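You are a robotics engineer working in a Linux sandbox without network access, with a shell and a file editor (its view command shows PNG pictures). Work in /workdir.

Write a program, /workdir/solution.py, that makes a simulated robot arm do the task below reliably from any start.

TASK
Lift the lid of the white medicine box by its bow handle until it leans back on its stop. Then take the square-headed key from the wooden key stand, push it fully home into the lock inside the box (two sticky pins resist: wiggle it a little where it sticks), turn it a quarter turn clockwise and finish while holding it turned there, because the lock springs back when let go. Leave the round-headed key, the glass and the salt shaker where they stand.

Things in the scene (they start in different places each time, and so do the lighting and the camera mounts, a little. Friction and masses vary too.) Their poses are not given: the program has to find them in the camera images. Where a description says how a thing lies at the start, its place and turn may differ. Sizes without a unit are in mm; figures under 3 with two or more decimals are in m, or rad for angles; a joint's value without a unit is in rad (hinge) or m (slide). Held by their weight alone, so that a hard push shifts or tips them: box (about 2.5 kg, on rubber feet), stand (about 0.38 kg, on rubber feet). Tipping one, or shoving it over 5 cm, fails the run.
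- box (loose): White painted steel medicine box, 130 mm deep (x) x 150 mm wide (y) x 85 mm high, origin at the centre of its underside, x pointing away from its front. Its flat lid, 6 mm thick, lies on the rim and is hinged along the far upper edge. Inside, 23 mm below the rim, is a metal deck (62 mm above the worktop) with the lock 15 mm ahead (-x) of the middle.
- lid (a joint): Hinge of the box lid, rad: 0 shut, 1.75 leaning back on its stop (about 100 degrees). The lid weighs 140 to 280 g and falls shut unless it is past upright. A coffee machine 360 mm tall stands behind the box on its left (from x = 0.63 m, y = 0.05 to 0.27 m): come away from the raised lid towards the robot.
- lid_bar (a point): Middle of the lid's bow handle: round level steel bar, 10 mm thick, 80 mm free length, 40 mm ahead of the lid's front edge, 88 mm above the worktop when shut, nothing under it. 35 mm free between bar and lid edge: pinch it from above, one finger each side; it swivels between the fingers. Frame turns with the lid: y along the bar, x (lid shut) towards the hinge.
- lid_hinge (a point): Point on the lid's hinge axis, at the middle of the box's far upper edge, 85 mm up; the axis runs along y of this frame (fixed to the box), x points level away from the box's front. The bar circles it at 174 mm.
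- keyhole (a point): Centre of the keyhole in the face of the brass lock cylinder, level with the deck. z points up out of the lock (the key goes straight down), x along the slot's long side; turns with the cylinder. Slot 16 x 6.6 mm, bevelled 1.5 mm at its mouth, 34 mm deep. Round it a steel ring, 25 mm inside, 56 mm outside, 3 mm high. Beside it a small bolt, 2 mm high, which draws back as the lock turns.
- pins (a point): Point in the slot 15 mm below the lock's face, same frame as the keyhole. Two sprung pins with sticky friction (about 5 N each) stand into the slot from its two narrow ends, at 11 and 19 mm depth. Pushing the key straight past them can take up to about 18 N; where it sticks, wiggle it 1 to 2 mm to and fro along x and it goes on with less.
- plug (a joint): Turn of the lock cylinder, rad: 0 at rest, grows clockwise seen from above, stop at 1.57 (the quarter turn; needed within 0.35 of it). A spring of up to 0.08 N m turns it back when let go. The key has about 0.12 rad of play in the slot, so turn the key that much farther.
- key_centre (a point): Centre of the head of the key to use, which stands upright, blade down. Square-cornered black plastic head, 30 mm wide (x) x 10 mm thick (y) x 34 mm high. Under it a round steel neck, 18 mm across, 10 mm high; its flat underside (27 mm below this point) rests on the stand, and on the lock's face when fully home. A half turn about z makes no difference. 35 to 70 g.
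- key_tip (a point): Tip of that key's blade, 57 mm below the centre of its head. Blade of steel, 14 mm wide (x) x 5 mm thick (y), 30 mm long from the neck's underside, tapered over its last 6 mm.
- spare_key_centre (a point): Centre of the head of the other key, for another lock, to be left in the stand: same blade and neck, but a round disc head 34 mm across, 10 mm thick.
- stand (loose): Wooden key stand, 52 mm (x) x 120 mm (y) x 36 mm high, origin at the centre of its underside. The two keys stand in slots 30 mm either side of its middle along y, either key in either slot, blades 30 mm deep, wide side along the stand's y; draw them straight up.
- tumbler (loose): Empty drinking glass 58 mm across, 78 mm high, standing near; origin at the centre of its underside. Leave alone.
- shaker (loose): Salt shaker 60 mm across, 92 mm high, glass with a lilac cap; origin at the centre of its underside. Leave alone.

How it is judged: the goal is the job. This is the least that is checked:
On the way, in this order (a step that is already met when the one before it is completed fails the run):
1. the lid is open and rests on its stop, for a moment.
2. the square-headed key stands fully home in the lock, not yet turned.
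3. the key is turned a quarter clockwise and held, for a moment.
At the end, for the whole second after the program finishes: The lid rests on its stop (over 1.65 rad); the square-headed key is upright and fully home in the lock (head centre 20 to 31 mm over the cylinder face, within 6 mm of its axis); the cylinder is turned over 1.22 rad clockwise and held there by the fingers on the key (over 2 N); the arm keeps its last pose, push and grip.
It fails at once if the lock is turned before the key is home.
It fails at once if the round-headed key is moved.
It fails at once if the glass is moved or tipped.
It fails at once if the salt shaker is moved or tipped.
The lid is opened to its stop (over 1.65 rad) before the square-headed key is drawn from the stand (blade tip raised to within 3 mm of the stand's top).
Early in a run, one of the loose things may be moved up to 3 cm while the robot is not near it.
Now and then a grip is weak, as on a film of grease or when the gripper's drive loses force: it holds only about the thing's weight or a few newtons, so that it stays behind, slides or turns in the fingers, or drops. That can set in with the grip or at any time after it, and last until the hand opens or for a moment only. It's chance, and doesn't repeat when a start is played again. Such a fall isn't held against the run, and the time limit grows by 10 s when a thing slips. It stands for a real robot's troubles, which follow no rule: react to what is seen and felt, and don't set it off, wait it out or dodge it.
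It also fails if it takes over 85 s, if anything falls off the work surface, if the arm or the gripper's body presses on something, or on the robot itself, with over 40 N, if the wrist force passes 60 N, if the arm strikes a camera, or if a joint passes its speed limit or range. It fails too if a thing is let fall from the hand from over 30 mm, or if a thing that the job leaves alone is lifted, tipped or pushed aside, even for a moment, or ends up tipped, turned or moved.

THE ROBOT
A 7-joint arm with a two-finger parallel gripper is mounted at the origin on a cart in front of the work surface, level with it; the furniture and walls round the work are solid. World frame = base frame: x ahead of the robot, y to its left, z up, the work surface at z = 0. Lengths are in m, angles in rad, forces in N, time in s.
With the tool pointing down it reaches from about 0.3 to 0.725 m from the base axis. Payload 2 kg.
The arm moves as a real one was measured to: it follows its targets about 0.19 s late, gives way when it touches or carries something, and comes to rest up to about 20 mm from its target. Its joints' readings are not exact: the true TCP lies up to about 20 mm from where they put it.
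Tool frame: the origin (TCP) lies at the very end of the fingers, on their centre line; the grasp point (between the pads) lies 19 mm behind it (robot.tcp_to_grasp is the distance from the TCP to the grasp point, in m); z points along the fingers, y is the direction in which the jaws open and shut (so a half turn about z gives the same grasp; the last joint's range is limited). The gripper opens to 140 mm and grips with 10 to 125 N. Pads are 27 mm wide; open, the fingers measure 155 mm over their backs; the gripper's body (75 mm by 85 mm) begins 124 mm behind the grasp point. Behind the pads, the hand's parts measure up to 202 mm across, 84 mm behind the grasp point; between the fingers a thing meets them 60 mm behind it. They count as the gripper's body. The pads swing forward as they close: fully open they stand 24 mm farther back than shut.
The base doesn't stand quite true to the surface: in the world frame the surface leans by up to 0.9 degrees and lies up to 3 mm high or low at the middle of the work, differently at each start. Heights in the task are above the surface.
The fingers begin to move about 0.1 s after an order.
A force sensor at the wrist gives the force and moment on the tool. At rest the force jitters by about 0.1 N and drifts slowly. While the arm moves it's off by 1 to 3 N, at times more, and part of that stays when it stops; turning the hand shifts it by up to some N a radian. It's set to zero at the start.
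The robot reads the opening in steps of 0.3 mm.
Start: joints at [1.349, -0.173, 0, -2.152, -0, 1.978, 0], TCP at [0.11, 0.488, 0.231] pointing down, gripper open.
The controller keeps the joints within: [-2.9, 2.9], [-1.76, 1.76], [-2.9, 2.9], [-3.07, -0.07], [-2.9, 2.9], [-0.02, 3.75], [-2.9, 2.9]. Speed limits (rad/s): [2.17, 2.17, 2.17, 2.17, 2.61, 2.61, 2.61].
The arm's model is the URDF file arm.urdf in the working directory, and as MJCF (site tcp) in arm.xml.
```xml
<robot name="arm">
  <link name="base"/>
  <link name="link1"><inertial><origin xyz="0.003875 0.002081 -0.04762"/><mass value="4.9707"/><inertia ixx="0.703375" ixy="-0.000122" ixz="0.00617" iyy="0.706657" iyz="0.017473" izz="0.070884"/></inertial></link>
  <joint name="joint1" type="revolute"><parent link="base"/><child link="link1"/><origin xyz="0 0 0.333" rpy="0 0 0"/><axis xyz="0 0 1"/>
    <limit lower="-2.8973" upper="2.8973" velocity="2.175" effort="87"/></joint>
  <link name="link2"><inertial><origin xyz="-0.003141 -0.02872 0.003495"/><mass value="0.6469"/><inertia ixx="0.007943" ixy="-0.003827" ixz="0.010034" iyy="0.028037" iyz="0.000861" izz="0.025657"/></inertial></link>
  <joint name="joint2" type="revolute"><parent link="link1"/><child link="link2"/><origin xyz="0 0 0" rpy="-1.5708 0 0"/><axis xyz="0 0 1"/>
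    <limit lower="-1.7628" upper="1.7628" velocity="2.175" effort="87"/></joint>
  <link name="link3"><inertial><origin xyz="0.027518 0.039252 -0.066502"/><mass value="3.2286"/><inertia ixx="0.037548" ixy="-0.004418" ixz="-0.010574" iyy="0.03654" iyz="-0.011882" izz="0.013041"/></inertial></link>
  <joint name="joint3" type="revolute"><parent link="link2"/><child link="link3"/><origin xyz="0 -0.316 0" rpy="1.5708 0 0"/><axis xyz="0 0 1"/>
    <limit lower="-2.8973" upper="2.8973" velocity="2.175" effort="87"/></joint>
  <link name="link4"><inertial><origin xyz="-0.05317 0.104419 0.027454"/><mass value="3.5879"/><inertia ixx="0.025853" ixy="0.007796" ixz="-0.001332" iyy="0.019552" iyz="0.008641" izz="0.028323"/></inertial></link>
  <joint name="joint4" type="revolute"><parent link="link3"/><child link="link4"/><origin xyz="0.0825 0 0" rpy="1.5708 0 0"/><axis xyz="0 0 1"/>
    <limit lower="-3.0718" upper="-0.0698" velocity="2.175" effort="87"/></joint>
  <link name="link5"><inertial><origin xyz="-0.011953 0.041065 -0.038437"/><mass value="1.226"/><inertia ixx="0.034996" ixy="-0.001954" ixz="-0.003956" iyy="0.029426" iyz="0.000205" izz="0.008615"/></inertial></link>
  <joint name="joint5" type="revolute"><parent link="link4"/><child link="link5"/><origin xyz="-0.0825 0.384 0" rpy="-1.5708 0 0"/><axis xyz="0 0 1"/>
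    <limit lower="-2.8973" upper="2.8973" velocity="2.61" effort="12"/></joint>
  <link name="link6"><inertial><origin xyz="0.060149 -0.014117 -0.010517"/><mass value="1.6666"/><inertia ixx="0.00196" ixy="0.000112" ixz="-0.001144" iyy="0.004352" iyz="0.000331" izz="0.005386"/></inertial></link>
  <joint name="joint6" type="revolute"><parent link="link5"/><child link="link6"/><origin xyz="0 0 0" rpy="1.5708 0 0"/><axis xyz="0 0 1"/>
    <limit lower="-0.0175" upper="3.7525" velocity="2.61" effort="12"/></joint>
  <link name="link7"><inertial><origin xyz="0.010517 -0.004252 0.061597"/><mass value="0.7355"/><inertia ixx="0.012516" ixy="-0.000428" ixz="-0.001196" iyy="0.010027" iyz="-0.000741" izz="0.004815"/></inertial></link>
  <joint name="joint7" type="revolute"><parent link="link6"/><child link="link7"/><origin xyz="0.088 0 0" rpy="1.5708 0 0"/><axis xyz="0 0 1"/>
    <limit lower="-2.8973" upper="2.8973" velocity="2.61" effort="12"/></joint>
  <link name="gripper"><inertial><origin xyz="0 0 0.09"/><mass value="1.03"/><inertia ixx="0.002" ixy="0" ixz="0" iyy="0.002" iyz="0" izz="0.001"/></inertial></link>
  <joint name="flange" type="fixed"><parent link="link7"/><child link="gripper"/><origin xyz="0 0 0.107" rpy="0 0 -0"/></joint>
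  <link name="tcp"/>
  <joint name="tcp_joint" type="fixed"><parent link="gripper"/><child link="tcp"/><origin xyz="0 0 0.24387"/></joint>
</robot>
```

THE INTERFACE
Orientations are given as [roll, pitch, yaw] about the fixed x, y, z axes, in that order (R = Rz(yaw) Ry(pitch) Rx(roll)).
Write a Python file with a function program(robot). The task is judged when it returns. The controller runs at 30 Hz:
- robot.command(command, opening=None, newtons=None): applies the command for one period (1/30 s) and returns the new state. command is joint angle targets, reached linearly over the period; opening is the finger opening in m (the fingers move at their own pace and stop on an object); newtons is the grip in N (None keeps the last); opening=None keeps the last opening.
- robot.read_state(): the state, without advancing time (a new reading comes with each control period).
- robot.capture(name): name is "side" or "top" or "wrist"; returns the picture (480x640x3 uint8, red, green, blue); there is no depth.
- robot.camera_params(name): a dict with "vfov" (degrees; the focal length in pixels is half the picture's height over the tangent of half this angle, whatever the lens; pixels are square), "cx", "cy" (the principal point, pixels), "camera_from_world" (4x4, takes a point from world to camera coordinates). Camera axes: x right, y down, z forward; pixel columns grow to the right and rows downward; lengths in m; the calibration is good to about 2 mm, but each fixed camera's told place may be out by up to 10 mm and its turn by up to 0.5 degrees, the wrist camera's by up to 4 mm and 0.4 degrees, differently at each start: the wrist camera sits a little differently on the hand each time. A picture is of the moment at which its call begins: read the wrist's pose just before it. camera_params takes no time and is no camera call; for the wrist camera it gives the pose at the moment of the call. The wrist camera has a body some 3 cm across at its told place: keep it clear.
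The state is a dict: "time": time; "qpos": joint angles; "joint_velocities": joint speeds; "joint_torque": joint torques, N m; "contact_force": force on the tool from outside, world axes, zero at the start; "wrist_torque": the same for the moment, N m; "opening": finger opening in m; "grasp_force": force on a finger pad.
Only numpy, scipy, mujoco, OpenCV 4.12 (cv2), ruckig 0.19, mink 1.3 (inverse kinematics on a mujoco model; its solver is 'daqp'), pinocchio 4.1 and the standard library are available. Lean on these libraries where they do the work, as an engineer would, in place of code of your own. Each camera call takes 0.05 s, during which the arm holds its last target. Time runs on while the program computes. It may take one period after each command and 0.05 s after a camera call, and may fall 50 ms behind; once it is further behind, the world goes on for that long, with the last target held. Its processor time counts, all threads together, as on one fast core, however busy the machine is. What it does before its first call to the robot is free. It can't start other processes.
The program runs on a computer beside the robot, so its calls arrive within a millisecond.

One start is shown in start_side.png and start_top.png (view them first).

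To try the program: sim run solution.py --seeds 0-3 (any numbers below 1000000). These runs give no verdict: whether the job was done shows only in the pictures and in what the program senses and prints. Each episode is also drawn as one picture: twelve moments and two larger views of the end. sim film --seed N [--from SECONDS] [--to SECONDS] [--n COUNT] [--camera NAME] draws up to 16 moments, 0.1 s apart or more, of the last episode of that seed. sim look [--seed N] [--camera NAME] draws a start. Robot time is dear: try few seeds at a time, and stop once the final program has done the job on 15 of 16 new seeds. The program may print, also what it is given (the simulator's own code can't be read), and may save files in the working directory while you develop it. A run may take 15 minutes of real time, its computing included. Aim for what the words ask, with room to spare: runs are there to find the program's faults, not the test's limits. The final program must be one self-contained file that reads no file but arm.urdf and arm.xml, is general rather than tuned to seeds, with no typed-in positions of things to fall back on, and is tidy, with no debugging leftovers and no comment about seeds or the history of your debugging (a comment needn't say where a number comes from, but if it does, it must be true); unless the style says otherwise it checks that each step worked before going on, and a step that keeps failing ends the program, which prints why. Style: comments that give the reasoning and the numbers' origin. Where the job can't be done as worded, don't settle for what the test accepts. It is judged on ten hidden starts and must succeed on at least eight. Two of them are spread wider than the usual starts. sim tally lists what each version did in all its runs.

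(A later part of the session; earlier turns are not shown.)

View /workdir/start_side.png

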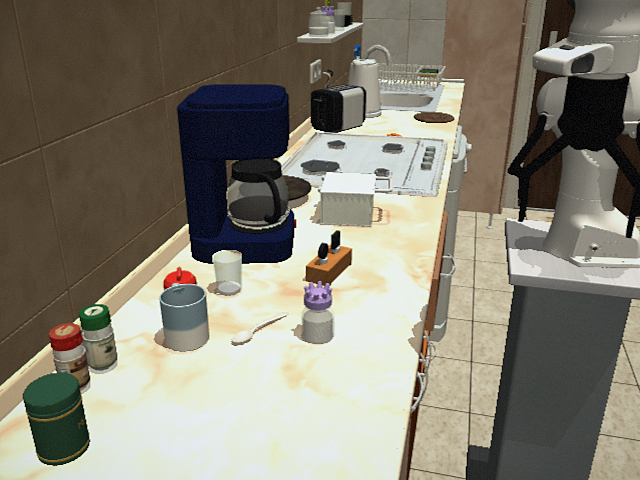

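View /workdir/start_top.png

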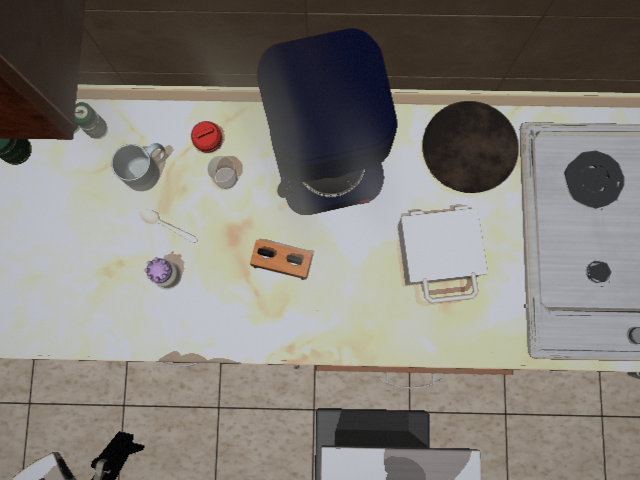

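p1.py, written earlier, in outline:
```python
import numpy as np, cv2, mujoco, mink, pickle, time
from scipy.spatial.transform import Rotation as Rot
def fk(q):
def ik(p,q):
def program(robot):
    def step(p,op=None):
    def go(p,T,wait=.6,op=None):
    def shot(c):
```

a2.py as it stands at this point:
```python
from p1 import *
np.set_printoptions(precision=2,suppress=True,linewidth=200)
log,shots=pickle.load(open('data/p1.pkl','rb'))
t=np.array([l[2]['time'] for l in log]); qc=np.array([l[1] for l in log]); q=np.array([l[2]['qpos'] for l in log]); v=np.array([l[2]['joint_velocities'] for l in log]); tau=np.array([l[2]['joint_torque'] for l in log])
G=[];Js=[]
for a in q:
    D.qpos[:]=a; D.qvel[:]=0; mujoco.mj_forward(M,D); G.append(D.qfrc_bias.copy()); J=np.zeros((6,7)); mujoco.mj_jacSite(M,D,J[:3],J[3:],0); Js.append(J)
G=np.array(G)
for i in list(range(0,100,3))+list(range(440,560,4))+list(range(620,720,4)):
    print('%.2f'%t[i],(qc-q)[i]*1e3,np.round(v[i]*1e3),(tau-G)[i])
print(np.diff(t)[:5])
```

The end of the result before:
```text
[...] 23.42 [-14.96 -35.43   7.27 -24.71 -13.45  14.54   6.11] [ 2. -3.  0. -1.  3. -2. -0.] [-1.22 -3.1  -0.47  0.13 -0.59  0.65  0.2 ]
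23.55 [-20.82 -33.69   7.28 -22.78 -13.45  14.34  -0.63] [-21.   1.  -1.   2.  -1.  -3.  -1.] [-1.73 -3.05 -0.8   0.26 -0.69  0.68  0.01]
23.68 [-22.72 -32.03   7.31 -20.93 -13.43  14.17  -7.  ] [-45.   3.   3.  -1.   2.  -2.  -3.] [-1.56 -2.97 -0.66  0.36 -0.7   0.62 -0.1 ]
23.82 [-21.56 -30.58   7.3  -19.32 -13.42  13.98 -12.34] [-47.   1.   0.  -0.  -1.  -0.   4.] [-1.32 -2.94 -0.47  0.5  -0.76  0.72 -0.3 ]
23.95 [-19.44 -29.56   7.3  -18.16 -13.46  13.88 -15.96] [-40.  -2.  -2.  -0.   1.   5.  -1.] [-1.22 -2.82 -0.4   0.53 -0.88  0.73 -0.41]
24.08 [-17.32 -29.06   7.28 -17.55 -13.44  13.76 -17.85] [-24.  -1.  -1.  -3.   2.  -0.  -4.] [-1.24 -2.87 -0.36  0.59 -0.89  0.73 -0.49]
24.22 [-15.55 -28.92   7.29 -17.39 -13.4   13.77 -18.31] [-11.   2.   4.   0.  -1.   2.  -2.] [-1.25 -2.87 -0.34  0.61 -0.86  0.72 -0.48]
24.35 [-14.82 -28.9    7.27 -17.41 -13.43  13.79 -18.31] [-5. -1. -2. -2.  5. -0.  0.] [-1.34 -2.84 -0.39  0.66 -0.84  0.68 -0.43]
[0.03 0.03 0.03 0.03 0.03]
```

```bash
cd /workdir; cat > a3.py <<'E'
exec(open('a2.py').read().split('for i in list')[0])
Js=np.array(Js); ok=(t<9.4)|(t>10.2)
for d in (0,.01,.02,.03,.04,.05,.06,.08):
    qd=np.stack([np.interp(t-d,t,qc[:,j]) for j in range(7)],1); e=qd-q
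    cols=[]
    for X in (e,-v):
        for j in range(7): Z=np.zeros_like(X); Z[:,j]=X[:,j]; cols.append(Z)
        for sl in (slice(0,3),slice(3,6)): cols.append(np.einsum('nij,nik,nk->nj',Js[:,sl],Js[:,sl],X))
    for j in range(7): Z=np.zeros_like(e); Z[:,j]=1; cols.append(Z)
    for j in (1,3): Z=np.zeros_like(e); Z[:,j]=G[:,j]; cols.append(Z)
    A=np.stack([c[ok].ravel() for c in cols],1); y=(tau-G)[ok].ravel()
    x=np.linalg.lstsq(A,y,rcond=None)[0]; print(d,(A@x-y).reshape(-1,7).std(0),'\n  ',x[:9],x[9:18],x[18:])
E
python a3.py
```

```text
0 [0.31 0.3  0.29 0.33 0.16 0.17 0.19] 
   [ 44.22  45.69  62.74  22.9   48.24  25.14  10.86 150.53   2.49] [ 8.91  8.87 -1.82  6.31 -4.63  3.93  1.78 19.83  0.64] [-0.05 -0.58 -0.29 -4.57  0.07  0.1  -0.18  0.01  0.22]
0.01 [0.29 0.28 0.29 0.32 0.16 0.16 0.18] 
   [ 47.49  46.76  62.13  23.68  46.98  25.27  12.03 160.19   2.84] [ 9.06  8.84 -2.02  6.42 -4.85  3.81  1.92 20.13  0.68] [ 0.01 -0.46 -0.28 -4.46  0.07  0.08 -0.16  0.01  0.21]
0.02 [0.28 0.26 0.29 0.31 0.16 0.16 0.16] 
   [ 50.96  47.74  61.48  24.45  45.47  25.28  13.22 170.5    3.32] [ 9.18  8.78 -2.32  6.52 -5.11  3.66  2.05 20.38  0.73] [ 0.08 -0.33 -0.26 -4.38  0.07  0.07 -0.15  0.01  0.21]
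0.03 [0.27 0.25 0.29 0.3  0.15 0.16 0.13] 
   [ 54.56  48.63  60.83  25.2   43.69  25.15  14.37 181.33   3.92] [ 9.26  8.68 -2.73  6.59 -5.43  3.48  2.15 20.54  0.8 ] [ 0.14 -0.2  -0.24 -4.34  0.07  0.05 -0.13  0.02  0.2 ]
0.04 [0.27 0.24 0.29 0.29 0.15 0.17 0.11] 
   [ 57.78  49.4   60.24  25.87  41.92  24.95  15.27 191.54   4.55] [ 9.21  8.52 -3.2   6.61 -5.71  3.28  2.17 20.4   0.86] [ 0.2  -0.07 -0.23 -4.33  0.07  0.04 -0.11  0.02  0.2 ]
0.05 [0.27 0.23 0.3  0.29 0.14 0.17 0.09] 
   [ 60.7   50.09  59.71  26.47  40.12  24.69  15.93 201.35   5.2 ] [ 9.04  8.32 -3.74  6.58 -5.98  3.06  2.14 20.02  0.91] [ 0.25  0.05 -0.22 -4.34  0.07  0.02 -0.09  0.02  0.2 ]
0.06 [0.28 0.23 0.3  0.28 0.14 0.18 0.07] 
   [ 63.34  50.72  59.31  27.    38.25  24.37  16.35 210.85   5.86] [ 8.79  8.09 -4.39  6.52 -6.26  2.83  2.06 19.44  0.96] [ 0.3   0.17 -0.21 -4.35  0.06  0.01 -0.08  0.02  0.2 ]
0.08 [0.33 0.23 0.33 0.29 0.13 0.19 0.06] 
   [ 66.49  51.92  59.07  27.67  35.27  23.91  16.35 225.36   6.79] [ 7.87  7.55 -5.74  6.23 -6.53  2.35  1.74 17.26  0.96] [ 0.35  0.37 -0.2  -4.29  0.06 -0.02 -0.06  0.03  0.19]
```

```bash
cd /workdir; cat > a3.py <<'E'
exec(open('a2.py').read().split('for i in list')[0])
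ok=(t<9.4)|(t>10.2)
for off in (0,.1,-.05):
 Js=[]
 for a in q:
    D.qpos[:]=a; mujoco.mj_forward(M,D); J=np.zeros((6,7)); mujoco.mj_jac(M,D,J[:3],J[3:],D.xpos[-1]+off*D.site_xmat[0].reshape(3,3)[:,2],M.nbody-1); Js.append(J)
 Js=np.array(Js)
 for d in (.04,.06,.08):
    qd=np.stack([np.interp(t-d,t,qc[:,j]) for j in range(7)],1); e=qd-q
    cols=[]
    for X in (e,-v):
        for j in range(7): Z=np.zeros_like(X); Z[:,j]=X[:,j]; cols.append(Z)
        for sl in (slice(0,3),slice(3,6)): cols.append(np.einsum('nij,nik,nk->nj',Js[:,sl],Js[:,sl],X))
    for j in range(7): Z=np.zeros_like(e); Z[:,j]=1; cols.append(Z)
    for j in (1,3): Z=np.zeros_like(e); Z[:,j]=G[:,j]; cols.append(Z)
    A=np.stack([c[ok].ravel() for c in cols],1); y=(tau-G)[ok].ravel()
    x=np.linalg.lstsq(A,y,rcond=None)[0]; print(off,d,(A@x-y).reshape(-1,7).std(0),'\n  ',x[:9],x[9:18],x[18:])
E
python a3.py
```

```text
0 0.04 [0.16 0.16 0.12 0.14 0.06 0.08 0.1 ] 
   [ 35.47  32.48  54.4   25.17  43.62  27.08  12.06 300.62   8.67] [ 6.05  7.1   5.47  6.09 -0.06  3.19  1.72 35.51  1.45] [-0.29 -0.38 -0.27  0.31 -0.01  0.04 -0.08  0.   -0.01]
0 0.06 [0.1  0.11 0.08 0.08 0.04 0.05 0.05] 
   [ 39.78  30.65  52.06  25.62  39.31  26.16  11.65 350.85  12.  ] [ 5.84  6.67  4.5   5.9  -0.77  2.66  1.47 36.4   1.74] [-0.24 -0.12 -0.25  0.24 -0.01 -0.02 -0.04  0.   -0.01]
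0 0.08 [0.07 0.1  0.07 0.07 0.03 0.03 0.03] 
   [ 43.22  28.69  50.27  25.59  35.09  25.12   9.92 399.14  15.18] [ 5.33  6.25  2.97  5.53 -1.43  2.09  1.04 35.26  1.88] [-0.19  0.12 -0.25  0.06 -0.   -0.08 -0.02  0.01 -0.01]
0.1 0.04 [0.2  0.16 0.15 0.18 0.09 0.12 0.1 ] 
   [ 42.14  41.59  53.97  22.76  43.63  28.05  12.75 276.01   7.84] [ 7.    8.14  2.64  5.98 -1.94  3.58  1.79 31.72  1.36] [-0.09 -0.25 -0.18 -2.36  0.04  0.06 -0.09  0.01  0.11]
0.1 0.06 [0.16 0.13 0.13 0.15 0.08 0.13 0.05] 
   [ 47.36  41.45  51.65  23.11  38.96  27.35  12.69 317.61  10.71] [ 6.78  7.74  1.36  5.85 -2.68  3.08  1.57 31.97  1.61] [-0.01  0.01 -0.14 -2.7   0.05  0.01 -0.05  0.01  0.12]
0.1 0.08 [0.17 0.13 0.13 0.14 0.09 0.14 0.04] 
   [ 51.36  41.22  50.    23.05  34.52  26.55  11.4  355.5   13.32] [ 6.2   7.28 -0.37  5.56 -3.27  2.53  1.17 30.32  1.72] [ 0.06  0.26 -0.12 -3.08  0.05 -0.04 -0.02  0.01  0.13]
-0.05 0.04 [0.16 0.16 0.14 0.14 0.09 0.12 0.1 ] 
   [ 34.61  27.71  56.3   27.82  42.77  25.32  12.31 296.92   8.29] [ 5.91  6.39  5.88  6.33  0.4   2.81  1.79 35.42  1.37] [-0.36 -0.42 -0.35  1.63 -0.05  0.02 -0.09  0.   -0.06]
-0.05 0.06 [0.1  0.11 0.11 0.1  0.07 0.11 0.05] 
   [ 38.57  25.16  54.43  28.61  38.91  24.2   12.02 345.97  11.44] [ 5.68  5.95  5.06  6.11 -0.26  2.26  1.55 36.27  1.63] [-0.32 -0.17 -0.35  1.79 -0.04 -0.04 -0.05  0.01 -0.08]
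-0.05 0.08 [0.08 0.1  0.12 0.09 0.06 0.11 0.04] 
   [ 41.61  22.54  53.1   28.89  35.18  22.99  10.44 393.01  14.43] [ 5.16  5.54  3.7   5.71 -0.9   1.69  1.14 35.11  1.76] [-0.29  0.06 -0.35  1.84 -0.04 -0.1  -0.02  0.01 -0.09]
```

```bash
cd /workdir; cat > sur.py <<'E'
"""surrogate arm for offline controller tuning"""
import numpy as np, mujoco
KQ=np.array([40,30,50,25,35,25,10.]);DQ=np.array([4,6,5,5,3,2,1.]);KX=np.array([400]*3+[15]*3);DX=np.array([37]*3+[2]*3)
class Sur:
    def __init__(s,q0,fr,bias,delay=.08,damp=None):
        s.m=mujoco.MjModel.from_xml_path('arm.xml'); s.m.opt.timestep=1/600; s.m.dof_frictionloss[:]=fr; s.m.dof_solimp[:,:2]=[.999,.9999]; s.m.dof_solref[:,0]=.005
        if damp is not None: s.m.dof_damping[:]=damp
        s.m.opt.gravity[:]=0; s.d=mujoco.MjData(s.m); s.d.qpos[:]=q0; s.bias=bias; s.delay=delay; s.ts=[-1,0]; s.qs=[q0.copy(),q0.copy()]; s.J=np.zeros((6,7)); mujoco.mj_forward(s.m,s.d); s.rng=np.random.default_rng(0); s.op=.14; s.ext=None; s.F=np.zeros(3)
    def read_state(s): return dict(time=s.d.time,qpos=s.d.qpos+s.rng.normal(0,1.5e-5,7),joint_velocities=s.d.qvel+s.rng.normal(0,2e-3,7),contact_force=s.F.copy(),wrist_torque=np.zeros(3),opening=s.op,grasp_force=0.,joint_torque=np.zeros(7))
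    def command(s,q,opening=None,newtons=None,T=1/30):
        s.ts.append(s.d.time+T); s.qs.append(np.array(q)); s.ts=s.ts[-8:]; s.qs=s.qs[-8:]; Q=np.array(s.qs)
        n=round(T*600); tt=s.d.time+np.arange(n)/600-s.delay; QD=np.stack([np.interp(tt,s.ts,Q[:,j]) for j in range(7)],1)
        for i in range(n):
            mujoco.mj_step1(s.m,s.d); J=s.J; mujoco.mj_jacBody(s.m,s.d,J[:3],J[3:],s.m.nbody-1)
            e=QD[i]-s.d.qpos; v=s.d.qvel
            s.d.qfrc_applied[:]=KQ*e-DQ*v+J.T@(KX*(J@e)-DX*(J@v))+s.bias+s.d.qfrc_bias
            if s.ext:
                mujoco.mj_jacSite(s.m,s.d,J[:3],J[3:],0); s.F=s.ext(s.d.site_xpos[0],J[:3]@v); s.d.qfrc_applied+=J[:3].T@s.F
            mujoco.mj_step2(s.m,s.d)
        return s.read_state()
E
cat > a4.py <<'E'
exec(open('a2.py').read().split('for i in list')[0])
from sur import *
ok=(t<9.4)|(t>10.2)
acc=np.gradient(v,t,axis=0); qd=np.stack([np.interp(t-.08,t,qc[:,j]) for j in range(7)],1); R=[];R2=[]
for i in range(len(t)):
    D.qpos[:]=q[i]; D.qvel[:]=0; mujoco.mj_forward(M,D); J=np.zeros((6,7)); mujoco.mj_jacBody(M,D,J[:3],J[3:],M.nbody-1); Mm=np.zeros(7); mujoco.mj_mulM(M,D,Mm,acc[i]); e=qd[i]-q[i]
    c=KQ*e-DQ*v[i]+J.T@(KX*(J@e)-DX*(J@v[i])); R.append(c-Mm); R2.append(tau[i]-G[i]-c)
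R=np.array(R); print(np.array(R2)[ok].mean(0),np.array(R2)[ok].std(0))
for j in range(7):
    print(j,end=': ')
    for a,b in ((-1,-.3),(-.3,-.1),(-.1,-.03),(-.03,-.008),(.008,.03),(.03,.1),(.1,.3),(.3,1)):
        m=ok&(v[:,j]>a)&(v[:,j]<b); print('%5.2f±%.2f'%(R[m,j].mean(),R[m,j].std()) if m.sum()>1 else '    -     ',end=' ')
    m=ok&(abs(v[:,j])<.005); print(R[m,j].min().round(2),R[m,j].max().round(2))
E
python a4.py
```

```text
[-0.23 -0.05 -0.26 -0.17 -0.   -0.07 -0.01] [0.1  0.12 0.13 0.07 0.04 0.04 0.05]
0: -1.08±0.25 -1.09±0.21 -1.21±0.17 -1.19±0.15  0.81±0.13  0.75±0.07     -          -      -1.48 0.93
1:     -      -3.54±0.19 -3.42±0.24 -3.26±0.15 -1.00±0.18 -0.98±0.19 -1.01±0.24 -0.88±0.15 -3.57 -0.41
2:     -          -       0.68±0.12  0.18±0.33  1.10±0.10     -          -          -      -0.46 1.4
3:  0.20±0.13  0.19±0.13  0.04±0.19  0.11±0.09  1.91±0.10  1.91±0.12  1.86±0.10  1.82±0.06 -0.21 2.15
4:     -          -          -          -          -          -          -          -      -0.88 0.24
5: -0.74±0.03 -0.72±0.04 -0.72±0.06 -0.68±0.12  0.86±0.07  0.77±0.12  0.81±0.16  1.02±0.02 -0.88 0.94
6: -0.53±0.10 -0.54±0.05 -0.52±0.03 -0.53±0.03  0.55±0.02  0.55±0.01  0.52±0.03  0.44±0.05 -0.54 0.57
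```

```bash
cd /workdir; cat > p2.py <<'E'
import pickle
def program(robot):
    out={c:(robot.read_state(),robot.camera_params(c),robot.capture(c)) for c in ('top','wrist','side')}
    k='%d'%(out['top'][1]['cx']*1e4); print(k); pickle.dump(out,open(f'data/start_{k}.pkl','wb'))
E
sim run p2.py --seeds 0-11 | grep -v peaks | tr '\n' ' '
cat > tune.py <<'E'
import numpy as np, mujoco, sys
from sur import *
from p1 import ik,fk,M,D
from multiprocessing import Pool
FR=np.array([1.0,1.2,.9,.87,.9,.77,.54]); DT=1/30
def ref():
    q=np.array([0,.3,0,-2,0,2.3,-1.57]); p=np.array([.45,0,.2,1.57])
    for i in range(10): q=ik(p,q)
    Q=[q];marks=[]
    for d,T in (([.06,.08,0,.2],1),([0,.003,-.05,0],.8),([.002,-.002,0,0],.2),([0,0,-.02,0],.8),([-.03,0,0,0],.6),([.001,.002,0,0],.2),([0,-.2,.05,-1],1.5),([-.002,.002,-.02,0],.8)):
        n=int(T*30)
        for i in range(1,n+1): u=i/n; Q.append(ik(p+np.array(d)*(10*u**3-15*u**4+6*u**5),Q[-1]))
        p=p+d; marks.append(len(Q)); Q+=[Q[-1]]*30
    return np.array(Q),marks
Q,marks=ref()
def run(P,seed):
    rng=np.random.default_rng(seed)
    r=Sur(Q[0],FR*rng.uniform(.8,1.25,7),np.array([.2,1.5,0,-.8,0,0,0])*rng.uniform(-1,1,7)+rng.normal(0,.1,7))
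    c,eps,ki,kp,look,v0,kl=P; I=np.zeros(7); s=r.read_state(); E=[];J=np.zeros((6,7)); Ma=np.zeros(7)
    for k in range(len(Q)):
        g=lambda i:Q[max(i,0)]
        v=(g(k)-g(k-1))/DT; a=(g(k)-2*g(k-1)+g(k-2))/DT**2
        qd=.6*g(k-3)+.4*g(k-4); vd=(g(k-3)-g(k-4))/DT
        D.qpos[:]=s['qpos']; mujoco.mj_forward(M,D); mujoco.mj_jacBody(M,D,J[:3],J[3:],M.nbody-1); mujoco.mj_mulM(M,D,Ma,a)
        K=np.diag(KQ)+J.T@(KX[:,None]*J); B=np.diag(DQ)+J.T@(DX[:,None]*J)
        e=qd-s['qpos']; ep=e+look*(vd-s['joint_velocities'])
        drive=np.clip(v/v0+ep/eps,-1,1)
        I+=DT*(ki*FR*np.clip(ep/eps,-1,1)+kl*K@e)
        u=B@v+Ma+c*FR*drive+I
        s=r.command(g(k)+kp*ep+np.linalg.solve(K,u))
        E.append((fk(s['qpos'])[:3,3]-fk(.6*g(k-2)+.4*g(k-3))[:3,3])*1e3)
    E=np.linalg.norm(E,axis=1); return np.array([[E[m-5],E[m+5],E[m+12],E[m+20],E[m+28]] for m in marks]),E
def cost(P):
    o=[run(P,s) for s in range(3)]; A=np.array([x[0] for x in o]); return np.sqrt((A[:,1:,2:]**2).mean())+.3*np.sqrt(np.mean([x[1][60:]**2 for x in o]))
if __name__=='__main__':
    rng=np.random.default_rng(0); best=np.array([.75,.0015,1.,.3,.08,.005,1.]); bc=cost(best); print(bc)
    with Pool(4) as pool:
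        for it in range(14):
            c=[best*np.exp(rng.normal(0,.3,7)*[.3,1,1,1.5,1,1.5,1.5]) for _ in range(12)]; r=pool.map(cost,c)
            if min(r)<bc: bc=min(r); best=c[int(np.argmin(r))]
            print(it,round(bc,3),best.round(4),flush=True)
    np.set_printoptions(precision=2,suppress=True)
    for s in (5,6): print(run(best,s)[0])
E
export OMP_NUM_THREADS=1 OPENBLAS_NUM_THREADS=1; time python tune.py
```

```text
seed 0: ran (1.45 s)   printed:     3162202 seed 1: ran (1.45 s)   printed:     3162202 seed 2: ran (1.45 s)   printed:     3162202 seed 3: ran (1.45 s)   printed:     3162202 seed 4: ran (1.45 s)   printed:     3162202 seed 5: ran (1.45 s)   printed:     3162202 seed 6: ran (1.45 s)   printed:     3162202 seed 7: ran (1.45 s)   printed:     3162202 seed 8: ran (1.45 s)   printed:     3162202 seed 9: ran (1.45 s)   printed:     3162202 seed 10: ran (1.45 s)   printed:     3162202 seed 11: ran (1.45 s)   printed:     3162202 12 run 1.2980976559001292
0 0.912 [7.7440e-01 1.2000e-03 9.6190e-01 4.2690e-01 1.2520e-01 2.8000e-03
 1.9764e+00]
1 0.706 [6.8630e-01 8.0000e-04 1.1184e+00 6.6640e-01 1.1920e-01 1.7000e-03
 2.9275e+00]
2 0.706 [6.8630e-01 8.0000e-04 1.1184e+00 6.6640e-01 1.1920e-01 1.7000e-03
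 2.9275e+00]
3 0.651 [8.4770e-01 7.0000e-04 9.7630e-01 4.1250e-01 1.0740e-01 1.7000e-03
 4.1356e+00]
4 0.598 [8.3200e-01 6.0000e-04 1.1450e+00 4.2940e-01 1.7330e-01 1.1000e-03
 4.8684e+00]
5 0.598 [8.3200e-01 6.0000e-04 1.1450e+00 4.2940e-01 1.7330e-01 1.1000e-03
 4.8684e+00]
6 0.598 [8.3200e-01 6.0000e-04 1.1450e+00 4.2940e-01 1.7330e-01 1.1000e-03
 4.8684e+00]
7 0.598 [8.3200e-01 6.0000e-04 1.1450e+00 4.2940e-01 1.7330e-01 1.1000e-03
 4.8684e+00]
8 0.598 [8.3200e-01 6.0000e-04 1.1450e+00 4.2940e-01 1.7330e-01 1.1000e-03
 4.8684e+00]
9 0.598 [8.3200e-01 6.0000e-04 1.1450e+00 4.2940e-01 1.7330e-01 1.1000e-03
 4.8684e+00]
10 0.598 [8.3200e-01 6.0000e-04 1.1450e+00 4.2940e-01 1.7330e-01 1.1000e-03
 4.8684e+00]
11 0.598 [8.3200e-01 6.0000e-04 1.1450e+00 4.2940e-01 1.7330e-01 1.1000e-03
 4.8684e+00]
12 0.598 [8.3200e-01 6.0000e-04 1.1450e+00 4.2940e-01 1.7330e-01 1.1000e-03
 4.8684e+00]
13 0.598 [8.3200e-01 6.0000e-04 1.1450e+00 4.2940e-01 1.7330e-01 1.1000e-03
 4.8684e+00]
[[2.79 0.63 0.23 0.18 0.19]
 [1.48 0.86 0.6  0.33 0.13]
 [0.12 1.67 0.86 0.42 0.59]
 [1.02 0.82 0.31 0.3  0.26]
 [1.82 0.98 0.76 0.29 0.32]
 [0.31 1.43 0.31 0.23 0.49]
 [0.76 0.77 0.41 0.19 0.16]
 [0.43 0.77 0.72 0.22 0.22]]
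[[1.06 0.47 0.44 0.11 0.1 ]
 [1.47 0.77 0.12 0.12 0.12]
 [0.11 1.24 0.56 0.14 0.12]
 [0.79 0.28 0.26 0.23 0.1 ]
 [2.09 0.75 0.47 0.37 0.25]
 [0.26 1.   0.44 0.32 0.22]
 [0.44 0.8  0.21 0.43 0.31]
 [1.1  0.15 0.14 0.13 0.75]]

real	0m24.384s
user	1m29.441s
sys	0m0.276s
```

```bash
cd /workdir; for s in 1 2 3 4 5 6; do sim look --seed $s --camera wrist >/dev/null; cp pics/$(ls -t pics | head -1) data/lookwrist_$s.png; done
python -c "
import cv2,numpy as np,pickle
a=[cv2.resize(cv2.imread(f'data/looktop_{s}.png')[170:330,380:540],None,fx=3,fy=3,interpolation=cv2.INTER_NEAREST) for s in (4,6,8)]
b=[cv2.resize(cv2.imread(f'data/lookwrist_{s}.png'),(480,360)) for s in range(1,7)]
c=[cv2.resize(cv2.imread(f'data/p1_{k}.png')[y:y+120,x:x+160],None,fx=3,fy=3,interpolation=cv2.INTER_NEAREST) for k,x,y in ((3,250,220),(5,250,240),(7,130,240))]
cv2.imwrite('m.png',np.vstack([np.hstack(a),np.hstack(b[:3]),np.hstack(b[3:]),np.hstack(c)]))"
```

View /workdir/m.png

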